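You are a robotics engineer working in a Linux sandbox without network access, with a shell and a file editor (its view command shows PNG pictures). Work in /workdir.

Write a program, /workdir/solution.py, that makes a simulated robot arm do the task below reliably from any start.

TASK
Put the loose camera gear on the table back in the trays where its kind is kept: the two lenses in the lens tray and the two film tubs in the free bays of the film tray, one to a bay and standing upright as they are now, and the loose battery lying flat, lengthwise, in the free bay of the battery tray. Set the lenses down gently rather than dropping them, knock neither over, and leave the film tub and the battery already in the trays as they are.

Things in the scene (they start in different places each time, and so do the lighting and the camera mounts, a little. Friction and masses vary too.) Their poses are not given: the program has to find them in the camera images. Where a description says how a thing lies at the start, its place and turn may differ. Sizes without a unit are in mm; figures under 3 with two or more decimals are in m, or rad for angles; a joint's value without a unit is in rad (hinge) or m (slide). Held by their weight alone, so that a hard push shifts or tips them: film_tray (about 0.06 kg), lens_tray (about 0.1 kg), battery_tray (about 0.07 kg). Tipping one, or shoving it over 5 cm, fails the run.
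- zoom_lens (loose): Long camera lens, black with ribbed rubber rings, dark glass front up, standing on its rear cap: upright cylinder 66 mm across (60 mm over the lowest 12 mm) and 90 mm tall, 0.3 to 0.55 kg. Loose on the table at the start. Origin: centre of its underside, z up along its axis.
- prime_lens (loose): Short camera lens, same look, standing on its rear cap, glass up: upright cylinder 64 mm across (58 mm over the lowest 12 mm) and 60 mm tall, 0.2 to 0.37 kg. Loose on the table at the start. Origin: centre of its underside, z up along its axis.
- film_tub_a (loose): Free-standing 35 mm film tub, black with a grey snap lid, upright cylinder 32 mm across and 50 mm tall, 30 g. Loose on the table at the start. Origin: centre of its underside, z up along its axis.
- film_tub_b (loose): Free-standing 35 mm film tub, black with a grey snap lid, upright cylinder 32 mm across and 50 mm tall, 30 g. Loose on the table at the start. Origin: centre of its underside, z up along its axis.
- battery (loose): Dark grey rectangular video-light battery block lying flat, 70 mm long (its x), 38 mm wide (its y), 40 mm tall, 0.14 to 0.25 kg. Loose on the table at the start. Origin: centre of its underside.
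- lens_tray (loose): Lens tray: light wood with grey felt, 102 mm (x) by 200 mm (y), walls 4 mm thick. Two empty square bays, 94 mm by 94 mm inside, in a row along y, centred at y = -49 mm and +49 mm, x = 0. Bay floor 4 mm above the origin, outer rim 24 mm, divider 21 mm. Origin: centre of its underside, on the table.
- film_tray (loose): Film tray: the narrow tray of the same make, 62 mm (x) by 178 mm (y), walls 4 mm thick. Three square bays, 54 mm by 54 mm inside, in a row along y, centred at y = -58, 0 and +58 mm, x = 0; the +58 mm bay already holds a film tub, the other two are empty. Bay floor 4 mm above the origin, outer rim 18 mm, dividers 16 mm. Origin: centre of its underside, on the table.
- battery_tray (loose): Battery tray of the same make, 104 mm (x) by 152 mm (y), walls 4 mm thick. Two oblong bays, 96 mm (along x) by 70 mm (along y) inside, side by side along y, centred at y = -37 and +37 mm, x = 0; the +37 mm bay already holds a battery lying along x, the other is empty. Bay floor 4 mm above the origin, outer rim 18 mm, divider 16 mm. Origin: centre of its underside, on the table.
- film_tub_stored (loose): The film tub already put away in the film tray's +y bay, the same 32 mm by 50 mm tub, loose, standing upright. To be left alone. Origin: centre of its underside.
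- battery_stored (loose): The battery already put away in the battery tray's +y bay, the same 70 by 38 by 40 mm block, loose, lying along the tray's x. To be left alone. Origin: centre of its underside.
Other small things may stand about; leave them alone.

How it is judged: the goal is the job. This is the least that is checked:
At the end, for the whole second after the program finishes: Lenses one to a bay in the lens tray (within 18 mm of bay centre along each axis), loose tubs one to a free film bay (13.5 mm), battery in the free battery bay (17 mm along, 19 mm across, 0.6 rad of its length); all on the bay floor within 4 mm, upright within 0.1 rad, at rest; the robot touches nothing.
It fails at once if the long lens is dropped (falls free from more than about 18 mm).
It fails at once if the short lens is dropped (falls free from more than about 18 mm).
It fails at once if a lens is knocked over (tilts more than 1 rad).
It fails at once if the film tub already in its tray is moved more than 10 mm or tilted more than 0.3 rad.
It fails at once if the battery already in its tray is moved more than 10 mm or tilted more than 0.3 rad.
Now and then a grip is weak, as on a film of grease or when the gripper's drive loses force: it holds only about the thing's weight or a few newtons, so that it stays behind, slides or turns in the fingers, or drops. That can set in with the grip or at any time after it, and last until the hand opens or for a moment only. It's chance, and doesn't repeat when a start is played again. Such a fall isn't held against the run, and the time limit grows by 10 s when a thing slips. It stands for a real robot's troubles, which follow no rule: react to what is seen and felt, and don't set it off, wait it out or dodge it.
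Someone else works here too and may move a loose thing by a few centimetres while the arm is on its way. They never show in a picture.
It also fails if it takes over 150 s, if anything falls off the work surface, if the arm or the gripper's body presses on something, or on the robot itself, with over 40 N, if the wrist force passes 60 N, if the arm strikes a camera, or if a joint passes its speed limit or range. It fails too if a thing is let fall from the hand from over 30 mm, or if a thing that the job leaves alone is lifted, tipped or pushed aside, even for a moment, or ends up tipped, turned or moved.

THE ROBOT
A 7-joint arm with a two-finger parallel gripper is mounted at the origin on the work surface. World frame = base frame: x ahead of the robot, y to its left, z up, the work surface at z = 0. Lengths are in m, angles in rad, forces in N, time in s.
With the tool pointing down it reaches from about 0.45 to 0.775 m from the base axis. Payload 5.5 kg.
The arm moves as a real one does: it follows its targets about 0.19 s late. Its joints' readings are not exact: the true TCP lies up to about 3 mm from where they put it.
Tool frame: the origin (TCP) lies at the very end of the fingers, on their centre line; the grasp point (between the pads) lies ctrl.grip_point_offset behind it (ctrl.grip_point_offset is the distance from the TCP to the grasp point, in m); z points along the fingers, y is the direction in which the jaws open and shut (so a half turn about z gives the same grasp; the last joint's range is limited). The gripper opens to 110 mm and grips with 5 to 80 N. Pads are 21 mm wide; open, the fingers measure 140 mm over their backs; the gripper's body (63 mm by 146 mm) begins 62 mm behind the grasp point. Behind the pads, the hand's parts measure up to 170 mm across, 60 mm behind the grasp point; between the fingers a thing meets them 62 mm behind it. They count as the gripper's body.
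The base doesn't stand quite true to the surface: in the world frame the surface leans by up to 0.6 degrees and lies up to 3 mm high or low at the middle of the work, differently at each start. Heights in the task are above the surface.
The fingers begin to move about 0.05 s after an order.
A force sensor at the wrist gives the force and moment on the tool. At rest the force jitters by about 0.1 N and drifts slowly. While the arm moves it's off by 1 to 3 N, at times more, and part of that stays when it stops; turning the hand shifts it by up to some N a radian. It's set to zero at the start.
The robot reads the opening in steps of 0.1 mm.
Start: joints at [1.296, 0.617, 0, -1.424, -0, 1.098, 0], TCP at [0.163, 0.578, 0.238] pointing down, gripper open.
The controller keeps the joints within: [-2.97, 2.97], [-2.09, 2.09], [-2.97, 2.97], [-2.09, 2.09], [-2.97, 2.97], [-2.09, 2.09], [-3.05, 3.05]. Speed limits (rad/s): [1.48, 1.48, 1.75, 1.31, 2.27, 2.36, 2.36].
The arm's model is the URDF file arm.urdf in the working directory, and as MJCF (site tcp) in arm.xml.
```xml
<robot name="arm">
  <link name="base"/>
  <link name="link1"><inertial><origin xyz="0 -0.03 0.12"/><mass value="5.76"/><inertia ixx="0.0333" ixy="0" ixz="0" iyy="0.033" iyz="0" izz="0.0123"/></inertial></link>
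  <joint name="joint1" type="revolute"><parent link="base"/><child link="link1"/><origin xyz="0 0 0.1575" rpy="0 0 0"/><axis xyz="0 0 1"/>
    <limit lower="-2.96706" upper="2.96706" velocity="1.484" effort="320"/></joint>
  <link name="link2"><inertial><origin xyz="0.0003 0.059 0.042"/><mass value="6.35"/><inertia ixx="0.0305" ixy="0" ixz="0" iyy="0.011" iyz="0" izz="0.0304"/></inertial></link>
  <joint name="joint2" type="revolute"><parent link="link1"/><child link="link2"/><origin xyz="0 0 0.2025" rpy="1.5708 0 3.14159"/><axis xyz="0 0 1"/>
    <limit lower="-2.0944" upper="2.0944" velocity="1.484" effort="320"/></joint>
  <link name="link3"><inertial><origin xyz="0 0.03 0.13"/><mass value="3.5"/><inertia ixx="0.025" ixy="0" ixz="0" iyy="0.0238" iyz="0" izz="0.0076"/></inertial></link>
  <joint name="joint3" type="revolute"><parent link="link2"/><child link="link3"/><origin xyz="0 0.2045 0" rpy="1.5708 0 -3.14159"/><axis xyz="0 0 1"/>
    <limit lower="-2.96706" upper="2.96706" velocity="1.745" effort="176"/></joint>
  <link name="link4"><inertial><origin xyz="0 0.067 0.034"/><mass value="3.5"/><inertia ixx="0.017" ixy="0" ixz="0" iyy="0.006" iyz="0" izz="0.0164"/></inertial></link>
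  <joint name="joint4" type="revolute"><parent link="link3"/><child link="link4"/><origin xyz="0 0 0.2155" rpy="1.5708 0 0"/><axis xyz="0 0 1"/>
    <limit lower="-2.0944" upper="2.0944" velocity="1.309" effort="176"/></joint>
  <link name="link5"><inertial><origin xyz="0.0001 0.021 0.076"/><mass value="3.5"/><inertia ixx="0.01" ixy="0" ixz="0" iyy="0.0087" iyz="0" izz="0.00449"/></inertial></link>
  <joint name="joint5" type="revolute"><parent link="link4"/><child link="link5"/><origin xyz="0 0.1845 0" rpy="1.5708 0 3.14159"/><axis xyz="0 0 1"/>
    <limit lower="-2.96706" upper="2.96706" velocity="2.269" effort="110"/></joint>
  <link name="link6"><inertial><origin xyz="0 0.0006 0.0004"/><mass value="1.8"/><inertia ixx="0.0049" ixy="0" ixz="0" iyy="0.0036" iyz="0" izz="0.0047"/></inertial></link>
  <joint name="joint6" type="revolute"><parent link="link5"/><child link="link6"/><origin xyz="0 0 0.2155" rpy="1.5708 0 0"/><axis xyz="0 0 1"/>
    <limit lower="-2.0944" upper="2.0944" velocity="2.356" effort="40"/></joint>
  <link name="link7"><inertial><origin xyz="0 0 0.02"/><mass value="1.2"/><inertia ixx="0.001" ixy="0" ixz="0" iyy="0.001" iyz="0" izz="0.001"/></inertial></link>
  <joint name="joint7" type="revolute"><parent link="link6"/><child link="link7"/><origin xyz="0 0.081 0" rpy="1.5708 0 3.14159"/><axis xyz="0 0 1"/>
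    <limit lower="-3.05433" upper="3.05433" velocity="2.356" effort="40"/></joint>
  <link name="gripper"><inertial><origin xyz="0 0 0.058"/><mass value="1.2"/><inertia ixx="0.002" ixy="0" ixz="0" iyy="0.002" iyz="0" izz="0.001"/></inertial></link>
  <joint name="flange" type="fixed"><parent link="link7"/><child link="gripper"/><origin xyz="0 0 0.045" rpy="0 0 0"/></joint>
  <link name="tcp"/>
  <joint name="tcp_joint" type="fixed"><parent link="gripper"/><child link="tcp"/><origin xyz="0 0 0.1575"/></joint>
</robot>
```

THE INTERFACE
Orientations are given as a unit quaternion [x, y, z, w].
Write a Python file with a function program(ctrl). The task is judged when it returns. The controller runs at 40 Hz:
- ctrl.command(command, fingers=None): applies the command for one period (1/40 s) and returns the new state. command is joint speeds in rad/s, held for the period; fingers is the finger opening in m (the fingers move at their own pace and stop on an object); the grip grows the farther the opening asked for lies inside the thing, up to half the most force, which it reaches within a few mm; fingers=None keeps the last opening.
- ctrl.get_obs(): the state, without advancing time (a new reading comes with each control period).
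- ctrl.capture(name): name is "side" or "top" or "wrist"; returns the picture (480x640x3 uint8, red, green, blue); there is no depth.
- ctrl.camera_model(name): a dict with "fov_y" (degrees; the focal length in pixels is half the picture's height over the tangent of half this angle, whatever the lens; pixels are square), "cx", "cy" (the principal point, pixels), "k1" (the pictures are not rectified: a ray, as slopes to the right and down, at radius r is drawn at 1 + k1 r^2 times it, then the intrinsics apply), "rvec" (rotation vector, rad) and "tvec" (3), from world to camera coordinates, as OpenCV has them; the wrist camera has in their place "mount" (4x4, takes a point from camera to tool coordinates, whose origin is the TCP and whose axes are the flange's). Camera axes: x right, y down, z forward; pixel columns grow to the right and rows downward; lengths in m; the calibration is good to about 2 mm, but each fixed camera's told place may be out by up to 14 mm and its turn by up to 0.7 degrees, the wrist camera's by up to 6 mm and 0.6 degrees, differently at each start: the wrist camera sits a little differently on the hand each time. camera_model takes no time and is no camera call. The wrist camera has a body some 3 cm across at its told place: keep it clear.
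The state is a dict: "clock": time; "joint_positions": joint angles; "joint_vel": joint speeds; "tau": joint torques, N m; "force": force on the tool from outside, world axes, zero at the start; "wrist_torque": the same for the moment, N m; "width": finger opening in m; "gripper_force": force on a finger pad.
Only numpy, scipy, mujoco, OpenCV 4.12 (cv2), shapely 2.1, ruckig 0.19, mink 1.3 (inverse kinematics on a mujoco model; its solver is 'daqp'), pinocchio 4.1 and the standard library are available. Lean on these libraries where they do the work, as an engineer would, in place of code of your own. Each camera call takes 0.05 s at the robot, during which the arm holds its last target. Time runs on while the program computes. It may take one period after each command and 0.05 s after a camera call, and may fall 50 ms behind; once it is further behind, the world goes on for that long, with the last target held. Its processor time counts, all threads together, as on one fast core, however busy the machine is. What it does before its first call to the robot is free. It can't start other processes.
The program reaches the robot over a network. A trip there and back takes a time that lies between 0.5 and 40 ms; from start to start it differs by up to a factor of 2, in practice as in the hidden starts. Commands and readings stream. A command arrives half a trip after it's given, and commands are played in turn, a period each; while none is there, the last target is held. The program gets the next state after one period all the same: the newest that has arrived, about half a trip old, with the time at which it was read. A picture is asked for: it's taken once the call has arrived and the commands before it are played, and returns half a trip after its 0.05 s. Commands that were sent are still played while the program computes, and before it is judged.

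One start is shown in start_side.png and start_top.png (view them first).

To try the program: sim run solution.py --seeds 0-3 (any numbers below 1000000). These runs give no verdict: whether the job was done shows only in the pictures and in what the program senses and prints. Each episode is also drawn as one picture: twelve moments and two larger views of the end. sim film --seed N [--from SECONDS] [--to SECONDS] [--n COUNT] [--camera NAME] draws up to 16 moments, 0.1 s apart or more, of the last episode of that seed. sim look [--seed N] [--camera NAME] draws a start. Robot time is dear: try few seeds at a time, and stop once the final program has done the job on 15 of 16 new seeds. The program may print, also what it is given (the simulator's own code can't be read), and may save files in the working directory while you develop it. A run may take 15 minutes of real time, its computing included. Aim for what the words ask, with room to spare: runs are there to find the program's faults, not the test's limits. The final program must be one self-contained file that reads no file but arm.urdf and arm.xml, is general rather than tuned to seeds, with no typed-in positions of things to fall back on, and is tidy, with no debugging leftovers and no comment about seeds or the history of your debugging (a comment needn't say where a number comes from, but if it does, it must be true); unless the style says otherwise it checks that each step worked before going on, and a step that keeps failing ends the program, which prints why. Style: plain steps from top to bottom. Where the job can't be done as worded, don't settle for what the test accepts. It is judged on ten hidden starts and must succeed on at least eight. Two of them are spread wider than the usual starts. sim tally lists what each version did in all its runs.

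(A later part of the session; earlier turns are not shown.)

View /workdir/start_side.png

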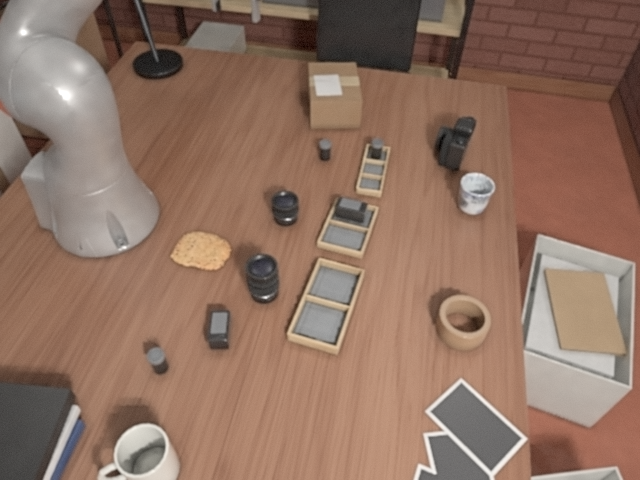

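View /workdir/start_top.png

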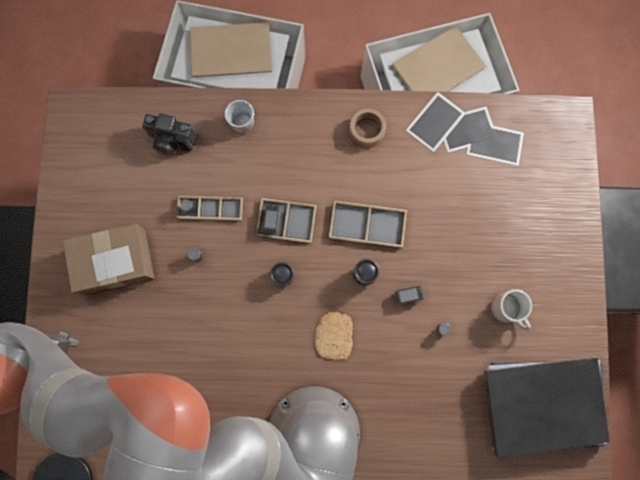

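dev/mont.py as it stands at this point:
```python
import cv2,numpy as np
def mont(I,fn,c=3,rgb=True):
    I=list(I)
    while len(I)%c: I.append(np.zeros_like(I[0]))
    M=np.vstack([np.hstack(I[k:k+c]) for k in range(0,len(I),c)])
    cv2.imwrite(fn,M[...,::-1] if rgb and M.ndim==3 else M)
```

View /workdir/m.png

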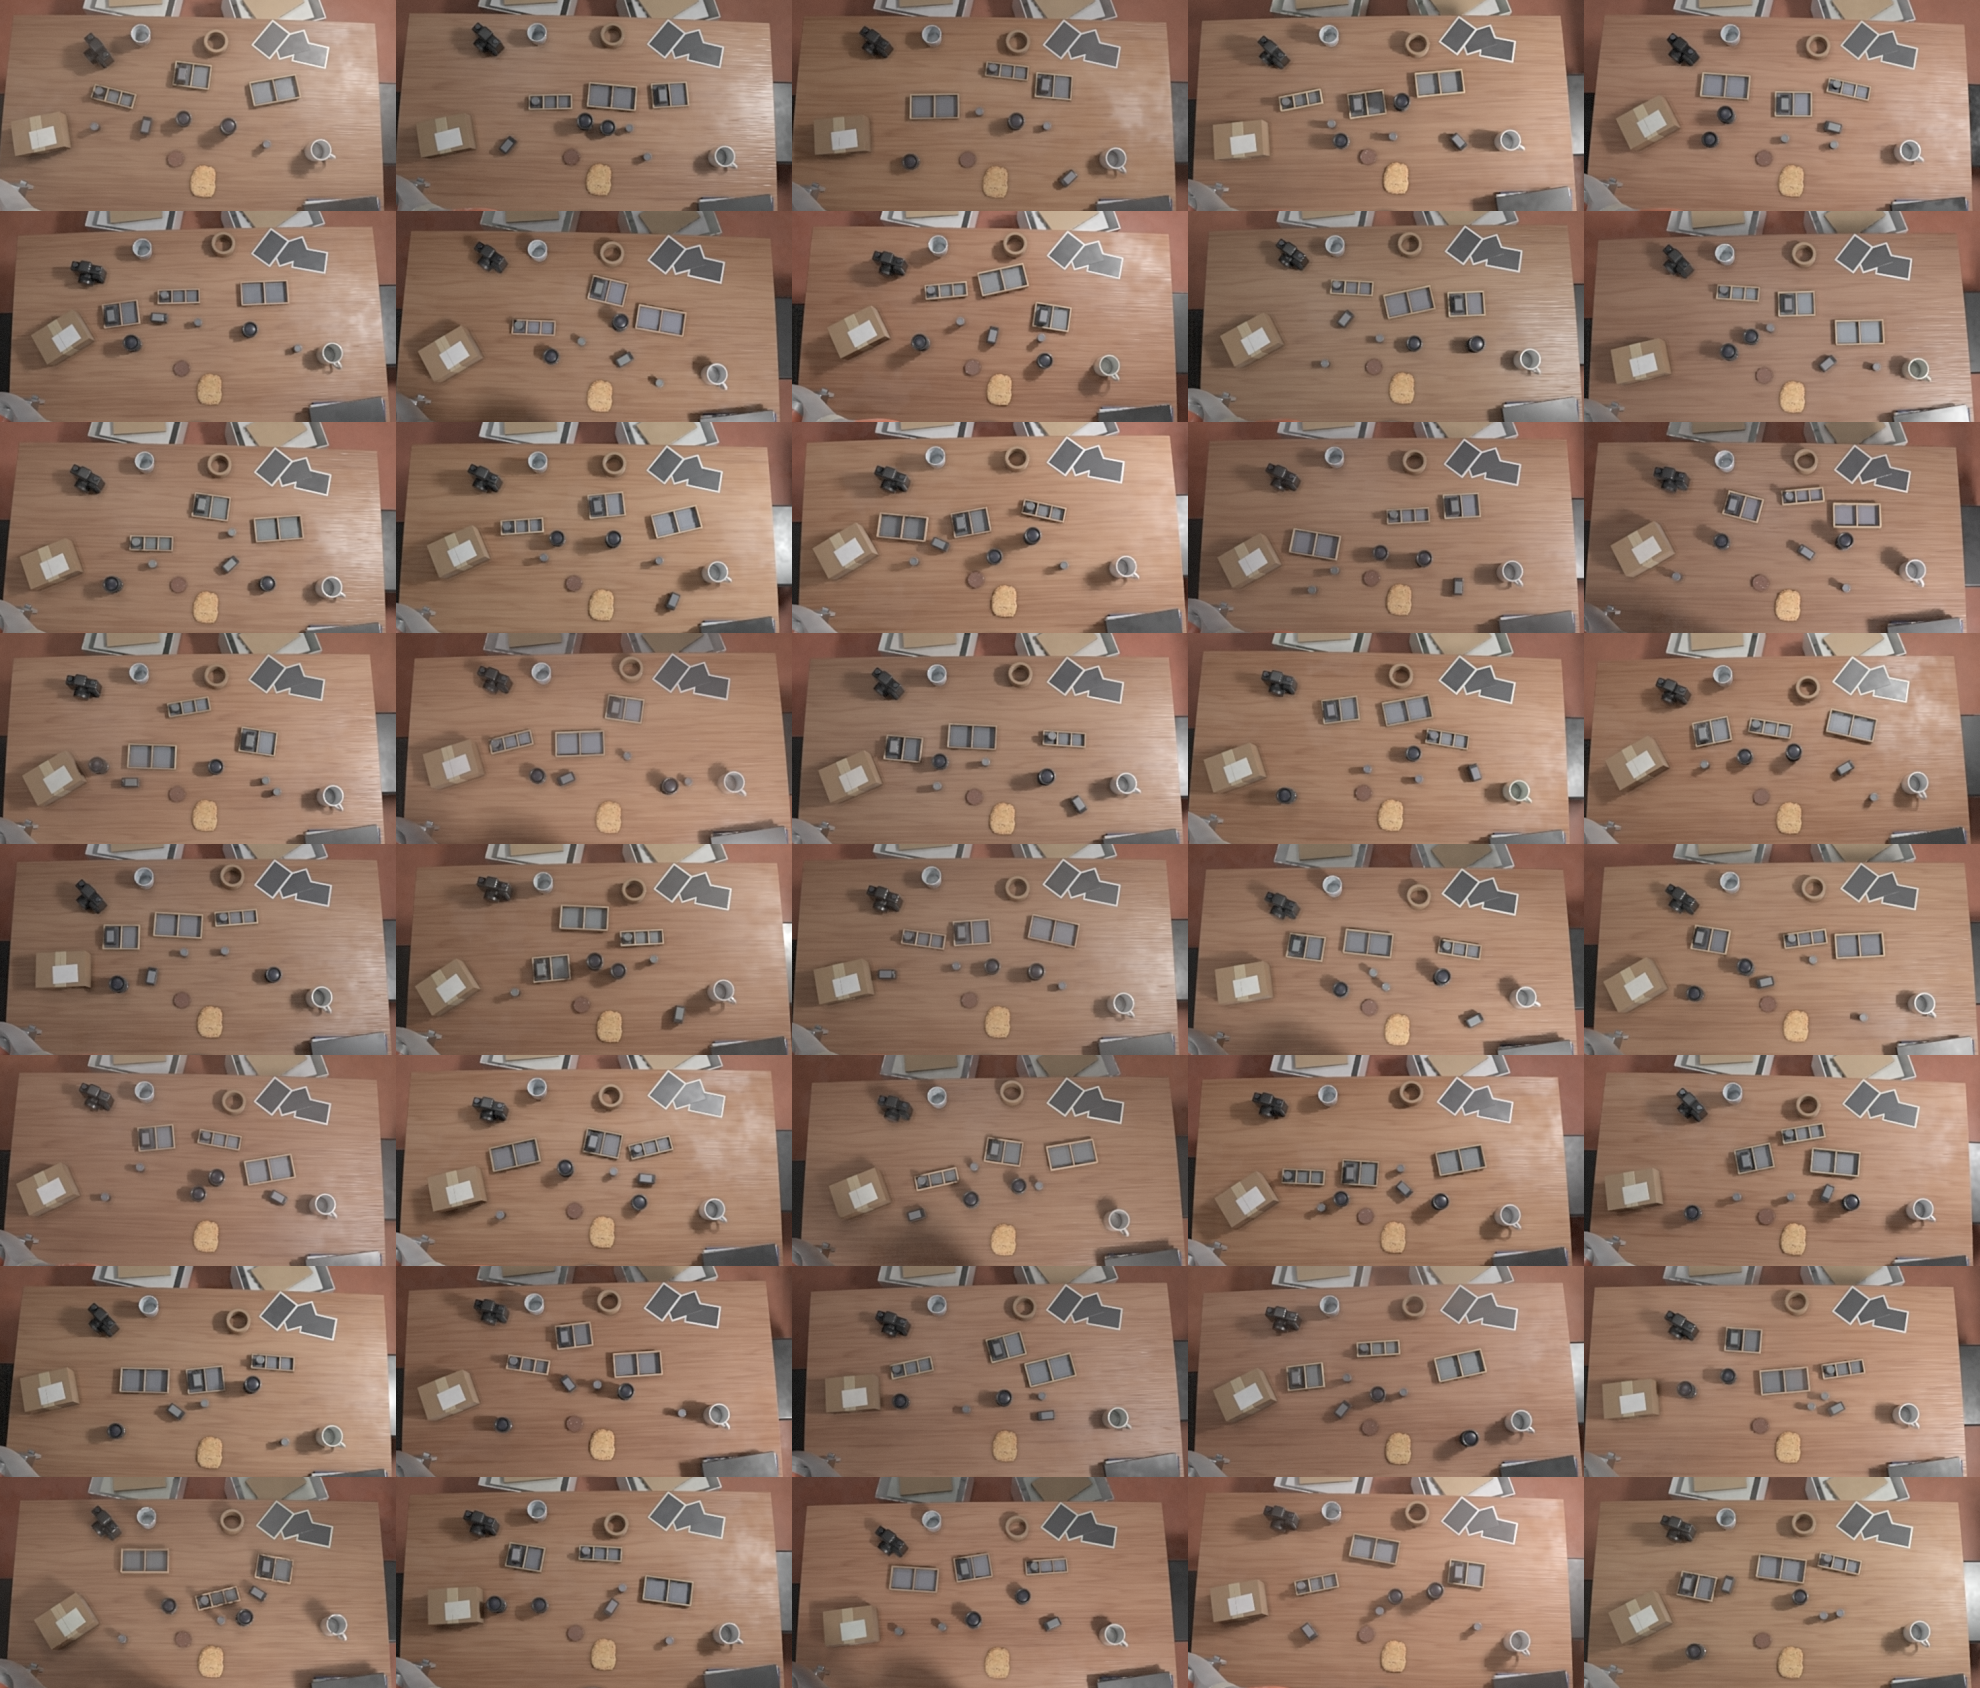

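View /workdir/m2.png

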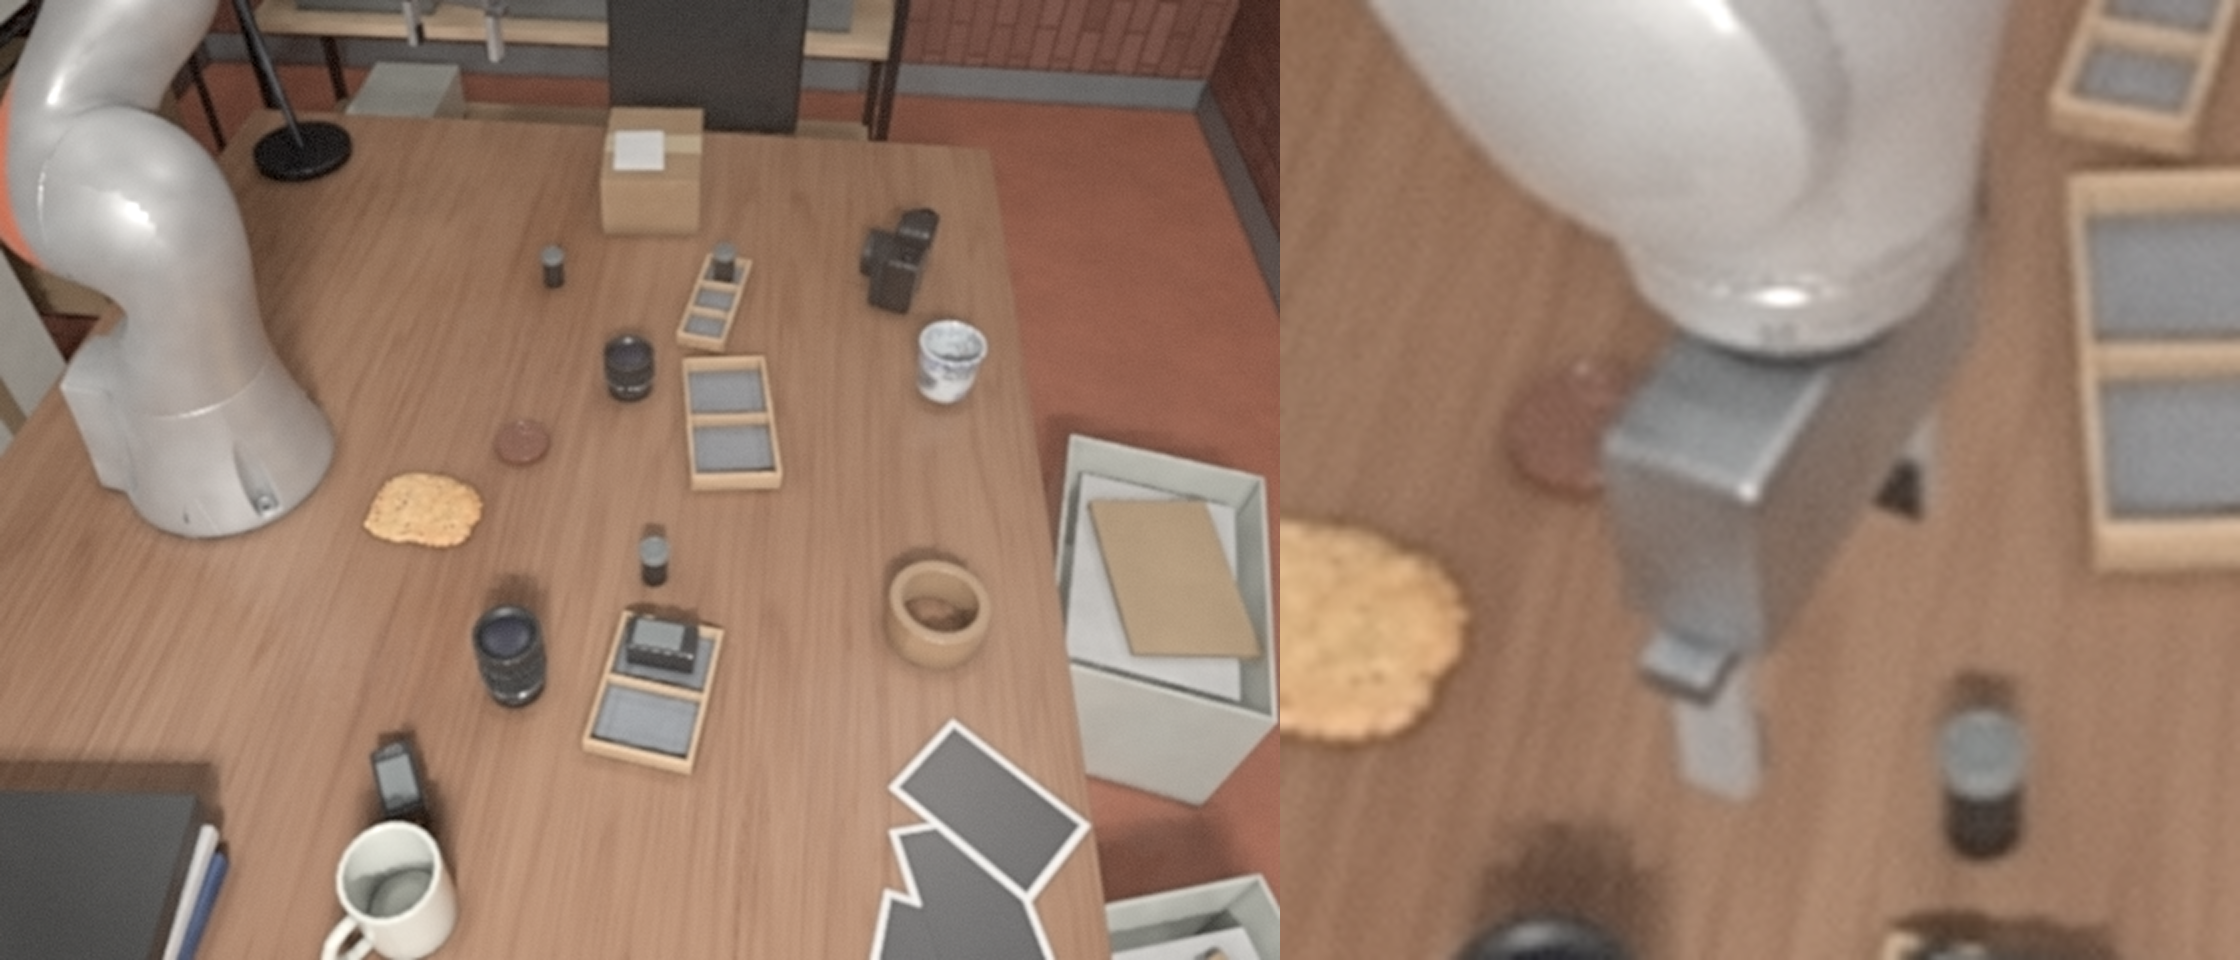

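```bash
cd /workdir; cat > dev/a_head.py <<'E'
"""Put the loose lenses, film tubs and battery away in their trays.

The top camera gives a rough map of the table. The wrist camera is calibrated on the trays and then
measures everything that is grasped or set down. Heights are above the table, lengths in metres.
"""
from dataclasses import dataclass, field
from itertools import product

import cv2
import mink
import mujoco
import numpy as np
import ruckig
import shapely
from scipy.interpolate import CubicSpline
from scipy.optimize import least_squares
from scipy.spatial.transform import Rotation

cv2.setNumThreads(1)


class StepFailed(Exception):
    """A step did not work; the message says why."""


def frame(position=(0, 0, 0), yaw=0.0, pitch=0.0):
    """A 4x4 pose, turned by yaw about z and then by pitch about its own y."""
    pose = np.eye(4)
    pose[:3, :3] = Rotation.from_euler("ZY", [yaw, pitch]).as_matrix()
    pose[:3, 3] = position
    return pose


def nudge(change):
    """A 4x4 pose from a shift and a rotation vector."""
    pose = frame(change[:3])
    pose[:3, :3] = Rotation.from_rotvec(change[3:]).as_matrix()
    return pose


def apply(pose, points):
    return np.asarray(points) @ pose[:3, :3].T + pose[:3, 3]


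def yaw_of(pose):
    return np.arctan2(pose[1, 0], pose[0, 0])


def wrap(angle, period=2 * np.pi):
    return (angle + period / 2) % period - period / 2


def grid(*axes):
    return np.stack(np.meshgrid(*axes, indexing="ij"), -1).reshape(-1, len(axes))


def span(reach, step):
    count = round(reach / step)
    return np.arange(-count, count + 1) * step


# ---------------------------------------------------------------- shapes
# outline(eye) gives points on the edges seen from eye, and the edges' directions, in the shape's frame.

def edge(start, end, count):
    points = np.linspace(start, end, count + 2)[1:-1]
    return points, np.tile(np.subtract(end, start) / np.linalg.norm(np.subtract(end, start)), (count, 1))


def joined(edges):
    return tuple(np.vstack(part) for part in zip(*edges))


@dataclass(frozen=True)
class Cylinder:
    width: float
    height: float
    foot: float  # height of the narrower part at the bottom
    grip_height: float  # of the fingertips above the underside

    def ring(self, z, count=40, share=1.0):
        angles = np.linspace(0, 2 * np.pi, count, endpoint=False)
        radius = share * self.width / 2
        return np.c_[radius * np.cos(angles), radius * np.sin(angles), np.full(count, z)]

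    def corners(self):
        return np.vstack([self.ring(0), self.ring(self.height)])

    def grey_points(self):
        return self.ring(self.height, 12, 0.75)

    def outline(self, eye):
        radius, edges = self.width / 2, []
        for z, cap_seen in ((self.height, eye[2] > self.height), (self.foot, eye[2] < 0)):
            ring = self.ring(z)
            ring = ring[cap_seen | (ring[:, :2] @ eye[:2] > radius ** 2)]
            edges.append((ring, np.cross([0, 0, 1], ring) / radius))
        distance = np.hypot(*eye[:2])
        if distance > 1.3 * radius:
            count = int(12 * distance / np.linalg.norm(eye)) + 1
            for side in (-1, 1):
                angle = np.arctan2(eye[1], eye[0]) + side * np.arccos(radius / distance)
                x, y = radius * np.cos(angle), radius * np.sin(angle)
                edges.append(edge((x, y, self.foot), (x, y, self.height), count))
        return joined(edges)


@dataclass(frozen=True)
class Block:
    length: float
    width: float
    height: float
    grip_height: float

    def corners(self):
        return grid([-0.5, 0.5], [-0.5, 0.5], [0, 1]) * [self.length, self.width, self.height]

    def grey_points(self):
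        return grid([-0.4, -0.15, 0.15, 0.4], [-0.35, 0, 0.35], [1]) * [self.length, self.width, self.height]

    def outline(self, eye):
        half = np.array([self.length, self.width, self.height]) / 2
        centre, axes, edges = np.array([0, 0, half[2]]), np.diag(half), []
        sight = (eye - centre) / np.linalg.norm(eye - centre)
        for along, a, b in product(range(3), (-1, 1), (-1, 1)):
            i, j = (along + 1) % 3, (along + 2) % 3
            if a * (eye - centre)[i] > half[i] or b * (eye - centre)[j] > half[j]:
                middle = centre + a * axes[i] + b * axes[j]
                count = int(400 * half[along] * np.sqrt(1 - sight[along] ** 2)) + 1
                edges.append(edge(middle - axes[along], middle + axes[along], count))
        return joined(edges)


WALL = 0.004
FLOOR = 0.004


@dataclass(frozen=True)
class TrayShape:
    bay_size: tuple
    bay_ys: tuple
    height: float
    divider_height: float

    @property
    def half(self):
        return np.array([self.bay_size[0] / 2 + WALL, self.bay_ys[-1] + self.bay_size[1] / 2 + WALL])

    def corners(self):
        return grid([-1, 1], [-1, 1], [0, 1]) * [*self.half, self.height]

    def grey_points(self):
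        inset = grid([-0.35, 0, 0.35], [-0.35, 0, 0.35], [0]) * [*self.bay_size, 0]
        return np.vstack([inset + [0, y, FLOOR] for y in self.bay_ys])

    def outline(self, eye):
        """The centre lines of the walls' tops."""
        (x, y), z = self.half - WALL / 2, self.height
        edges = [edge((s * x, -y, z), (s * x, y, z), 16) for s in (-1, 1)]
        edges += [edge((-x, s * y, z), (x, s * y, z), 10) for s in (-1, 1)]
        for between in np.add(self.bay_ys[1:], self.bay_ys[:-1]) / 2:
            edges.append(edge((-x, between, self.divider_height), (x, between, self.divider_height), 8))
        return joined(edges)

    def far_edges(self, eye):
        """The side of each wall's top that faces away from the eye, where no lit wall face adjoins it."""
        points, along = self.outline(eye)
        across = np.cross(along, [0, 0, 1])
        across *= np.sign(np.sum((points - eye) * across, 1))[:, None]
        return points + across * WALL / 2, along, across


ZOOM_LENS = Cylinder(0.066, 0.090, 0.012, grip_height=0.044)
PRIME_LENS = Cylinder(0.064, 0.060, 0.012, grip_height=0.028)
FILM_TUB = Cylinder(0.032, 0.050, 0.0, grip_height=0.025)
BATTERY = Block(0.070, 0.038, 0.040, grip_height=0.020)
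LENS_TRAY = TrayShape((0.094, 0.094), (-0.049, 0.049), 0.024, 0.021)
FILM_TRAY = TrayShape((0.054, 0.054), (-0.058, 0.0, 0.058), 0.018, 0.016)
BATTERY_TRAY = TrayShape((0.096, 0.070), (-0.037, 0.037), 0.018, 0.016)


@dataclass(eq=False)
class Thing:
    name: str
    shape: object
    pose: np.ndarray

    @property
    def centre(self):
        return apply(self.pose, [0, 0, self.shape.height / 2])

    def corners(self):
        return apply(self.pose, self.shape.corners())

    def footprint(self):
        return shapely.MultiPoint(self.corners()[:, :2]).convex_hull


E
cat > dev/b_vision.py <<'E'
# ---------------------------------------------------------------- pictures

@dataclass
class Calibration:
    """The error of the wrist camera's mount, and the table's height and lean in the robot's frame."""
    mount: np.ndarray = field(default_factory=lambda: np.eye(4))
    table: np.ndarray = field(default_factory=lambda: np.zeros(3))

    def table_height(self, points):
        return self.table[0] + self.table[1] * (points[..., 0] - 0.6) + self.table[2] * points[..., 1]


def sample(image, pixels):
    """The image at the given pixels, and zero outside it."""
    rows = pixels.reshape(-1, pixels.shape[-2], 2).astype(np.float32)
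    values = cv2.remap(image, rows, None, cv2.INTER_LINEAR)
    return values.reshape(pixels.shape[:-1] + image.shape[2:])


class View:
    """A picture, the place it was taken from, and the colour and edge maps made from it."""

    def __init__(self, picture, model, told_pose, calibration):
        self.model, self.told_pose, self.calibration = model, told_pose, calibration
        self.focal = picture.shape[0] / 2 / np.tan(np.radians(model["fov_y"]) / 2)
        self.visible = np.ones(picture.shape[:2], np.float32)
        self.colour = cv2.GaussianBlur(picture.astype(np.float32), (0, 0), 0.8)
        red, green, blue = cv2.split(self.colour)
        self.pale_wood = red + green - blue
        # The table is brown and fills most of any picture; the gear and the felt are grey or black.
        warmth = red - blue
        table_warmth = max(np.percentile(warmth[::4, ::4], 70), 30)
        self.grey = np.clip(2 - warmth / (0.25 * table_warmth), 0, 1).astype(np.float32)
        dx, dy = (cv2.Sobel(self.colour, cv2.CV_32F, *order, scale=1 / 8) for order in ((1, 0), (0, 1)))
        mean = np.full((1, 3), 1 / 3)
        xx, yy, xy = (cv2.transform(part, mean) for part in (dx * dx, dy * dy, dx * dy))
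        self.tensor = cv2.merge([yy - xx, -2 * xy, xx + yy])

    @property
    def pose(self):
        return self.told_pose @ self.calibration.mount

    def project(self, points):
        points = np.array(points, float)
        points[..., 2] += self.calibration.table_height(points)
        pose = self.pose
        local = (points - pose[:3, 3]) @ pose[:3, :3]
        depth = np.maximum(local[..., 2], 0.01)
        x, y = local[..., 0] / depth, local[..., 1] / depth
        scale = self.focal * (1 + self.model["k1"] * np.minimum(x * x + y * y, 1))
        return np.stack([x * scale + self.model["cx"], y * scale + self.model["cy"]], -1)

    def direction(self, points, along):
        step = self.project(points + 1e-3 * along) - self.project(points)
        return step / (np.linalg.norm(step, axis=-1, keepdims=True) + 1e-9)

    def eye_in(self, pose):
        return apply(np.linalg.inv(pose), self.pose[:3, 3])

    def hide(self, corners):
        """Ignore what lies behind a convex body."""
        cv2.fillConvexPoly(self.visible, cv2.convexHull(self.project(corners).astype(np.int32)), 0)

    def evidence(self, blur):
        """Per pixel: the edge direction as a double-angle vector, the greyness and the visibility."""
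        cosine, sine, energy = cv2.split(cv2.GaussianBlur(self.tensor, (0, 0), blur))
        scale = self.visible / (energy + 30 / blur)
        return cv2.merge([cosine * scale, sine * scale, self.grey * self.visible, self.visible])


def best_match(view, evidence, shape, poses, shifts):
    """Try each pose with each shift. Returns the best pose and its score, which is at most 1."""
    best_pose, best_score = None, -np.inf
    for pose in poses:
        points, along = shape.outline(view.eye_in(pose))
        points = apply(pose, points)
        x, y = view.direction(points, along @ pose[:3, :3].T).T
        on_edge = sample(evidence, view.project(points + shifts[:, None]))
        inside = sample(evidence, view.project(apply(pose, shape.grey_points()) + shifts[:, None]))
        agreement = on_edge[..., 0] @ (x * x - y * y) + on_edge[..., 1] @ (2 * x * y)
        seen = on_edge[..., 3].sum(1)
        greyness = (inside[..., 2].sum(1) + 0.1) / (inside[..., 3].sum(1) + 0.1)
        scores = agreement / np.maximum(0.8 * seen + 0.2 * len(points), 0.5 * len(points)) - 0.5 * (1 - greyness)
        index = np.argmax(scores)
        if scores[index] > best_score:
            best_pose, best_score = frame(shifts[index]) @ pose, scores[index]
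    return best_pose, best_score


def turned(pose, angle):
    """The pose turned about the vertical through its origin."""
    return frame(pose[:3, 3], angle) @ frame(-pose[:3, 3]) @ pose


def search(view, shape, pose, reach, turn=0.0):
    """Slide and turn a shape over the table around a pose, coarse to fine, to where it fits the picture."""
    pixels_per_metre = view.focal / np.linalg.norm(view.eye_in(pose) - [0, 0, shape.height])
    turn_step = 0.1 if isinstance(shape, Block) else 0.04
    for step in (0.003, 0.001, 0.0004):
        evidence = view.evidence(max(0.5 * step * pixels_per_metre, 1.0))
        poses = [turned(pose, angle) for angle in span(turn, turn_step)]
        pose, score = best_match(view, evidence, shape, poses, grid(span(reach, step), span(reach, step), [0]))
        reach, turn, turn_step = 1.7 * step, min(turn, turn_step), turn_step / 3
    return pose, score


def rim_pixels(view, shape, pose, reach):
    """Find a tray's rim near where a pose puts it: model points, their pixels and the normals there."""
    points, along, across = shape.far_edges(view.eye_in(pose))
    placed = apply(pose, points)
    normals = view.direction(placed, along @ pose[:3, :3].T) @ [[0, 1], [-1, 0]]
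    normals *= np.sign(np.sum(normals * view.direction(placed, across @ pose[:3, :3].T), 1))[:, None]
    lines = view.project(placed)[:, None] + span(reach, 0.5)[:, None] * normals[:, None]
    drop = -np.gradient(sample(view.pale_wood, lines), axis=1)
    found = (sample(view.visible, lines).min(1) > 0.99) & (drop.max(1) > 4)
    pixels = lines[np.arange(len(lines)), drop.argmax(1)]
    return points[found], pixels[found], normals[found]


def rim_errors(view, pose, rim):
    points, pixels, normals = rim
    return np.sum((view.project(apply(pose, points)) - pixels) * normals, 1)


def calibrate(calibration, trays, sightings):
    """Fit the camera mount, the table plane and the trays to (view, tray, rough pose) sightings.

    Returns the median error left, in pixels.
    """
    spread = np.array([0.003] * 3 + [0.006] * 3 + [0.002, 0.006, 0.006])

    def errors(values):
        calibration.mount, calibration.table = nudge(values[:6]), values[6:9]
        for tray, (x, y, yaw) in zip(trays, values[9:].reshape(-1, 3)):
            tray.pose = frame((x, y, 0), yaw)
        parts = [rim_errors(view, tray.pose, rim) for (view, tray, _), rim in zip(sightings, rims)]
        return np.concatenate(parts + [2 * values[:9] / spread])

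    rims = [rim_pixels(view, tray.shape, pose, 9) for view, tray, pose in sightings]
    values = np.concatenate([np.zeros(9)] + [[*tray.pose[:2, 3], yaw_of(tray.pose)] for tray in trays])
    for _ in range(2):
        values = least_squares(errors, values, loss="soft_l1", x_scale=0.01, ftol=1e-4, max_nfev=30).x
        left = np.median(np.abs(errors(values)))
        rims = [rim_pixels(view, tray.shape, tray.pose, 4) for view, tray, _ in sightings]
    return left


def measure_tray(view, tray, reach):
    """The tray's pose in one picture, or None unless its rim shows clearly in both directions."""
    pose, _ = search(view, tray.shape, tray.pose, reach, 0.2)
    for pixels in (10, 5):
        rim = rim_pixels(view, tray.shape, pose, pixels)
        if len(rim[0]) < 12:
            return None
        fit = least_squares(lambda v: rim_errors(view, pose @ frame((v[0], v[1], 0), v[2]), rim),
                            np.zeros(3), loss="soft_l1", x_scale=0.01, ftol=1e-4)
        pose = pose @ frame((*fit.x[:2], 0), fit.x[2])
    close = np.abs(fit.fun) < 2
    on_long_wall = np.abs(rim[0][:, 0]) > tray.shape.half[0] - WALL - 1e-6
    if close.mean() < 0.7 or (close & on_long_wall).sum() < 6 or (close & ~on_long_wall).sum() < 4:
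        return None
    return pose


# ---------------------------------------------------------------- the map from the top camera

class TopMap:
    """The top picture redrawn on a grid over the table. Each find is struck off the map."""
    CELL = 0.0025
    XS, YS = np.arange(0.1, 0.96, CELL), np.arange(-0.8, 0.8, CELL)
    CELLS = grid(XS, YS).reshape(len(XS), len(YS), 2)
    RADII = np.linalg.norm(CELLS, axis=2)

    def __init__(self, view):
        self.view = view
        self.unclaimed = np.ones_like(view.grey)
        red, green, blue = cv2.split(cv2.GaussianBlur(view.colour, (0, 0), 0.8))
        hue = (green - blue) / np.maximum(red - blue, 8)
        work_area = (self.RADII > 0.4) & (self.RADII < 0.8)
        self.off_hue = np.abs(hue - np.median(self.flat(hue, 0)[work_area])) > 0.075
        self.brightness = green / np.median(self.flat(green, 0)[work_area])

    def flat(self, image, height):
        return sample(image, self.view.project(np.dstack([self.CELLS, np.full(self.RADII.shape, height)])))

    def claim(self, thing, margin):
        hull = cv2.convexHull(self.view.project(thing.corners()).round().astype(np.int32))
        cv2.fillConvexPoly(self.unclaimed, hull, 0)
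        cv2.polylines(self.unclaimed, [hull], True, 0, margin)

    def find(self, name, shape):
        """The best place for a shape that is grey inside and not grey around, and its score."""
        grey = self.view.grey * self.unclaimed
        body = grey
        if not isinstance(shape, TrayShape):
            limit = 0.9 if shape in (ZOOM_LENS, PRIME_LENS) else 1.5
            body = grey * np.clip(1 + 3 * (limit - self.brightness), 0, 1)
        height = shape.height * (0.5 if isinstance(shape, TrayShape) else 0.8)
        body, grey = self.flat(body, height), self.flat(grey, height)
        area = Thing(name, shape, np.eye(4)).footprint()
        outer = area.buffer(0.004 if isinstance(shape, TrayShape) else 0.014)
        if isinstance(shape, TrayShape):
            x, y = np.array(shape.bay_size) / 2
            area = shapely.union_all([shapely.box(-x, bay - y, x, bay + y) for bay in shape.bay_ys])
        else:
            outer = outer - area.buffer(0.003)
        axis = span(shapely.minimum_bounding_radius(outer), self.CELL)
        best_pose, best_score = None, -np.inf
        for yaw in [0] if isinstance(shape, Cylinder) else span(np.pi / 2, 0.07):
            points = apply(frame(yaw=-yaw), grid(axis, axis, [0]))[:, :2]
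            inside, around = (shapely.contains_xy(part, points).reshape(len(axis), -1).astype(np.float32)
                              for part in (area, outer - area))
            scores = cv2.filter2D(body, -1, inside / inside.sum()) - cv2.filter2D(grey, -1, around / around.sum())
            scores[(self.RADII < 0.33) | (self.RADII > 0.84)] = -1
            index = np.unravel_index(np.argmax(scores), scores.shape)
            if scores[index] > best_score:
                best_pose, best_score = frame((*self.CELLS[index], 0), yaw), scores[index]
        thing = Thing(name, shape, best_pose)
        self.claim(thing, 3)
        return thing, best_score

    def clutter(self):
        """Outlines of everything else that is not table."""
        other = ((self.view.grey > 0.6) | self.off_hue) * cv2.erode(self.unclaimed, np.ones((5, 5)))
        other = cv2.morphologyEx(self.flat(other, 0).round().astype(np.uint8), cv2.MORPH_OPEN, np.ones((4, 4)))
        other[self.RADII > 0.92] = 0
        outlines, _ = cv2.findContours(other, cv2.RETR_EXTERNAL, cv2.CHAIN_APPROX_SIMPLE)
        return [shapely.Polygon(self.CELLS[line[:, 0, 1], line[:, 0, 0]]).buffer(self.CELL).simplify(0.002)
                for line in outlines if cv2.contourArea(line) > 40]


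def fixed_camera_pose(model):
    return np.linalg.inv(nudge(np.r_[np.ravel(model["tvec"]), np.ravel(model["rvec"])]))


E
cat > dev/t_top.py <<'E'
import glob,pickle,time,sys
sys.path.insert(0,'dev');from mont import *
exec(open('dev/a_head.py').read()+open('dev/b_vision.py').read())
D=pickle.load(open('data/s_35099.pkl','rb')); mod=D['cam']['top']
out=[]
for f in sorted(glob.glob('data/top/*'))[int(sys.argv[1]):int(sys.argv[2])]:
    im=cv2.imread(f)[...,::-1].copy(); t=time.process_time()
    v=View(im,mod,fixed_camera_pose(mod),Calibration()); M=TopMap(v); sc=[]
    for sh,c in [(LENS_TRAY,(255,0,0)),(BATTERY_TRAY,(0,255,0)),(FILM_TRAY,(0,0,255)),(ZOOM_LENS,(255,0,0)),(ZOOM_LENS,(255,0,0)),(BATTERY,(0,255,0)),(FILM_TUB,(0,0,255)),(FILM_TUB,(0,0,255))]:
        th,s=M.find('',sh); sc.append(s)
        cv2.polylines(im,[cv2.convexHull(v.project(th.corners()).round().astype(np.int32))],True,c,1)
    for p in M.clutter():
        P=np.array(p.exterior.coords); cv2.polylines(im,[v.project(np.c_[P,0*P[:,0]]).round().astype(np.int32)],True,(255,255,0),1)
    t=time.process_time()-t
    u=M.unclaimed.copy(); ex=[]
    for sh in (ZOOM_LENS,BATTERY,FILM_TUB): M.unclaimed=u.copy(); ex.append(M.find('',sh)[1])
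    print(f,np.round(sc,2),np.round(ex,2),round(t,2)); out.append(im[100:380,70:570])
mont(out,'m.png',4)
E
OMP_NUM_THREADS=1 python dev/t_top.py 0 24
```

View /workdir/m.png

```text
data/top/100.png [0.83 0.8  0.71 0.78 0.72 0.81 0.82 0.68] [0.45 0.64 0.62] 3.51
data/top/101.png [0.87 0.84 0.79 0.92 0.85 0.92 0.8  0.78] [0.54 0.66 0.64] 3.34
data/top/102.png [0.86 0.83 0.76 0.87 0.85 0.82 0.79 0.79] [0.46 0.66 0.62] 3.34
data/top/103.png [0.83 0.82 0.73 0.94 0.86 0.89 0.87 0.82] [0.42 0.55 0.58] 3.31
data/top/104.png [0.84 0.86 0.78 0.91 0.9  0.9  0.85 0.83] [0.51 0.69 0.63] 3.33
data/top/105.png [0.85 0.84 0.76 0.93 0.82 0.9  0.83 0.79] [0.48 0.67 0.62] 3.43
data/top/106.png [0.85 0.84 0.82 0.94 0.86 0.89 0.85 0.78] [0.45 0.57 0.63] 3.36
data/top/107.png [0.85 0.83 0.78 0.94 0.78 0.87 0.86 0.79] [0.46 0.61 0.63] 3.07
data/top/108.png [0.84 0.82 0.77 0.82 0.76 0.91 0.85 0.82] [0.56 0.61 0.59] 3.27
data/top/109.png [0.85 0.83 0.79 0.93 0.9  0.9  0.88 0.79] [0.45 0.67 0.61] 3.31
data/top/110.png [0.84 0.83 0.82 0.91 0.81 0.88 0.82 0.78] [0.42 0.7  0.63] 3.43
data/top/111.png [0.84 0.84 0.78 0.92 0.87 0.87 0.86 0.78] [0.42 0.67 0.58] 3.44
data/top/112.png [0.87 0.83 0.77 0.89 0.87 0.91 0.9  0.8 ] [0.48 0.58 0.63] 3.22
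data/top/113.png [0.86 0.83 0.76 0.85 0.8  0.83 0.83 0.8 ] [0.53 0.69 0.62] 3.46
data/top/114.png [0.8  0.83 0.7  0.92 0.89 0.85 0.9  0.83] [0.38 0.65 0.62] 3.31
data/top/115.png [0.87 0.84 0.78 0.8  0.79 0.82 0.78 0.78] [0.35 0.69 0.63] 3.3
data/top/116.png [0.85 0.81 0.78 0.8  0.77 0.84 0.68 0.66] [0.36 0.7  0.5 ] 3.36
data/top/117.png [0.88 0.84 0.78 0.9  0.88 0.85 0.86 0.83] [0.4  0.68 0.62] 3.37
data/top/118.png [0.86 0.82 0.79 0.85 0.84 0.86 0.85 0.81] [0.39 0.68 0.62] 3.33
data/top/119.png [0.85 0.83 0.79 0.89 0.87 0.87 0.87 0.81] [0.46 0.63 0.6 ] 3.29
data/top/120.png [0.87 0.85 0.76 0.87 0.84 0.91 0.9  0.88] [0.47 0.61 0.61] 3.24
data/top/121.png [0.87 0.83 0.74 0.9  0.78 0.84 0.86 0.74] [0.41 0.56 0.63] 3.3
data/top/122.png [0.84 0.82 0.73 0.76 0.71 0.89 0.82 0.69] [0.39 0.68 0.61] 3.29
data/top/123.png [0.85 0.83 0.76 0.93 0.86 0.86 0.89 0.84] [0.53 0.66 0.67] 3.34
```

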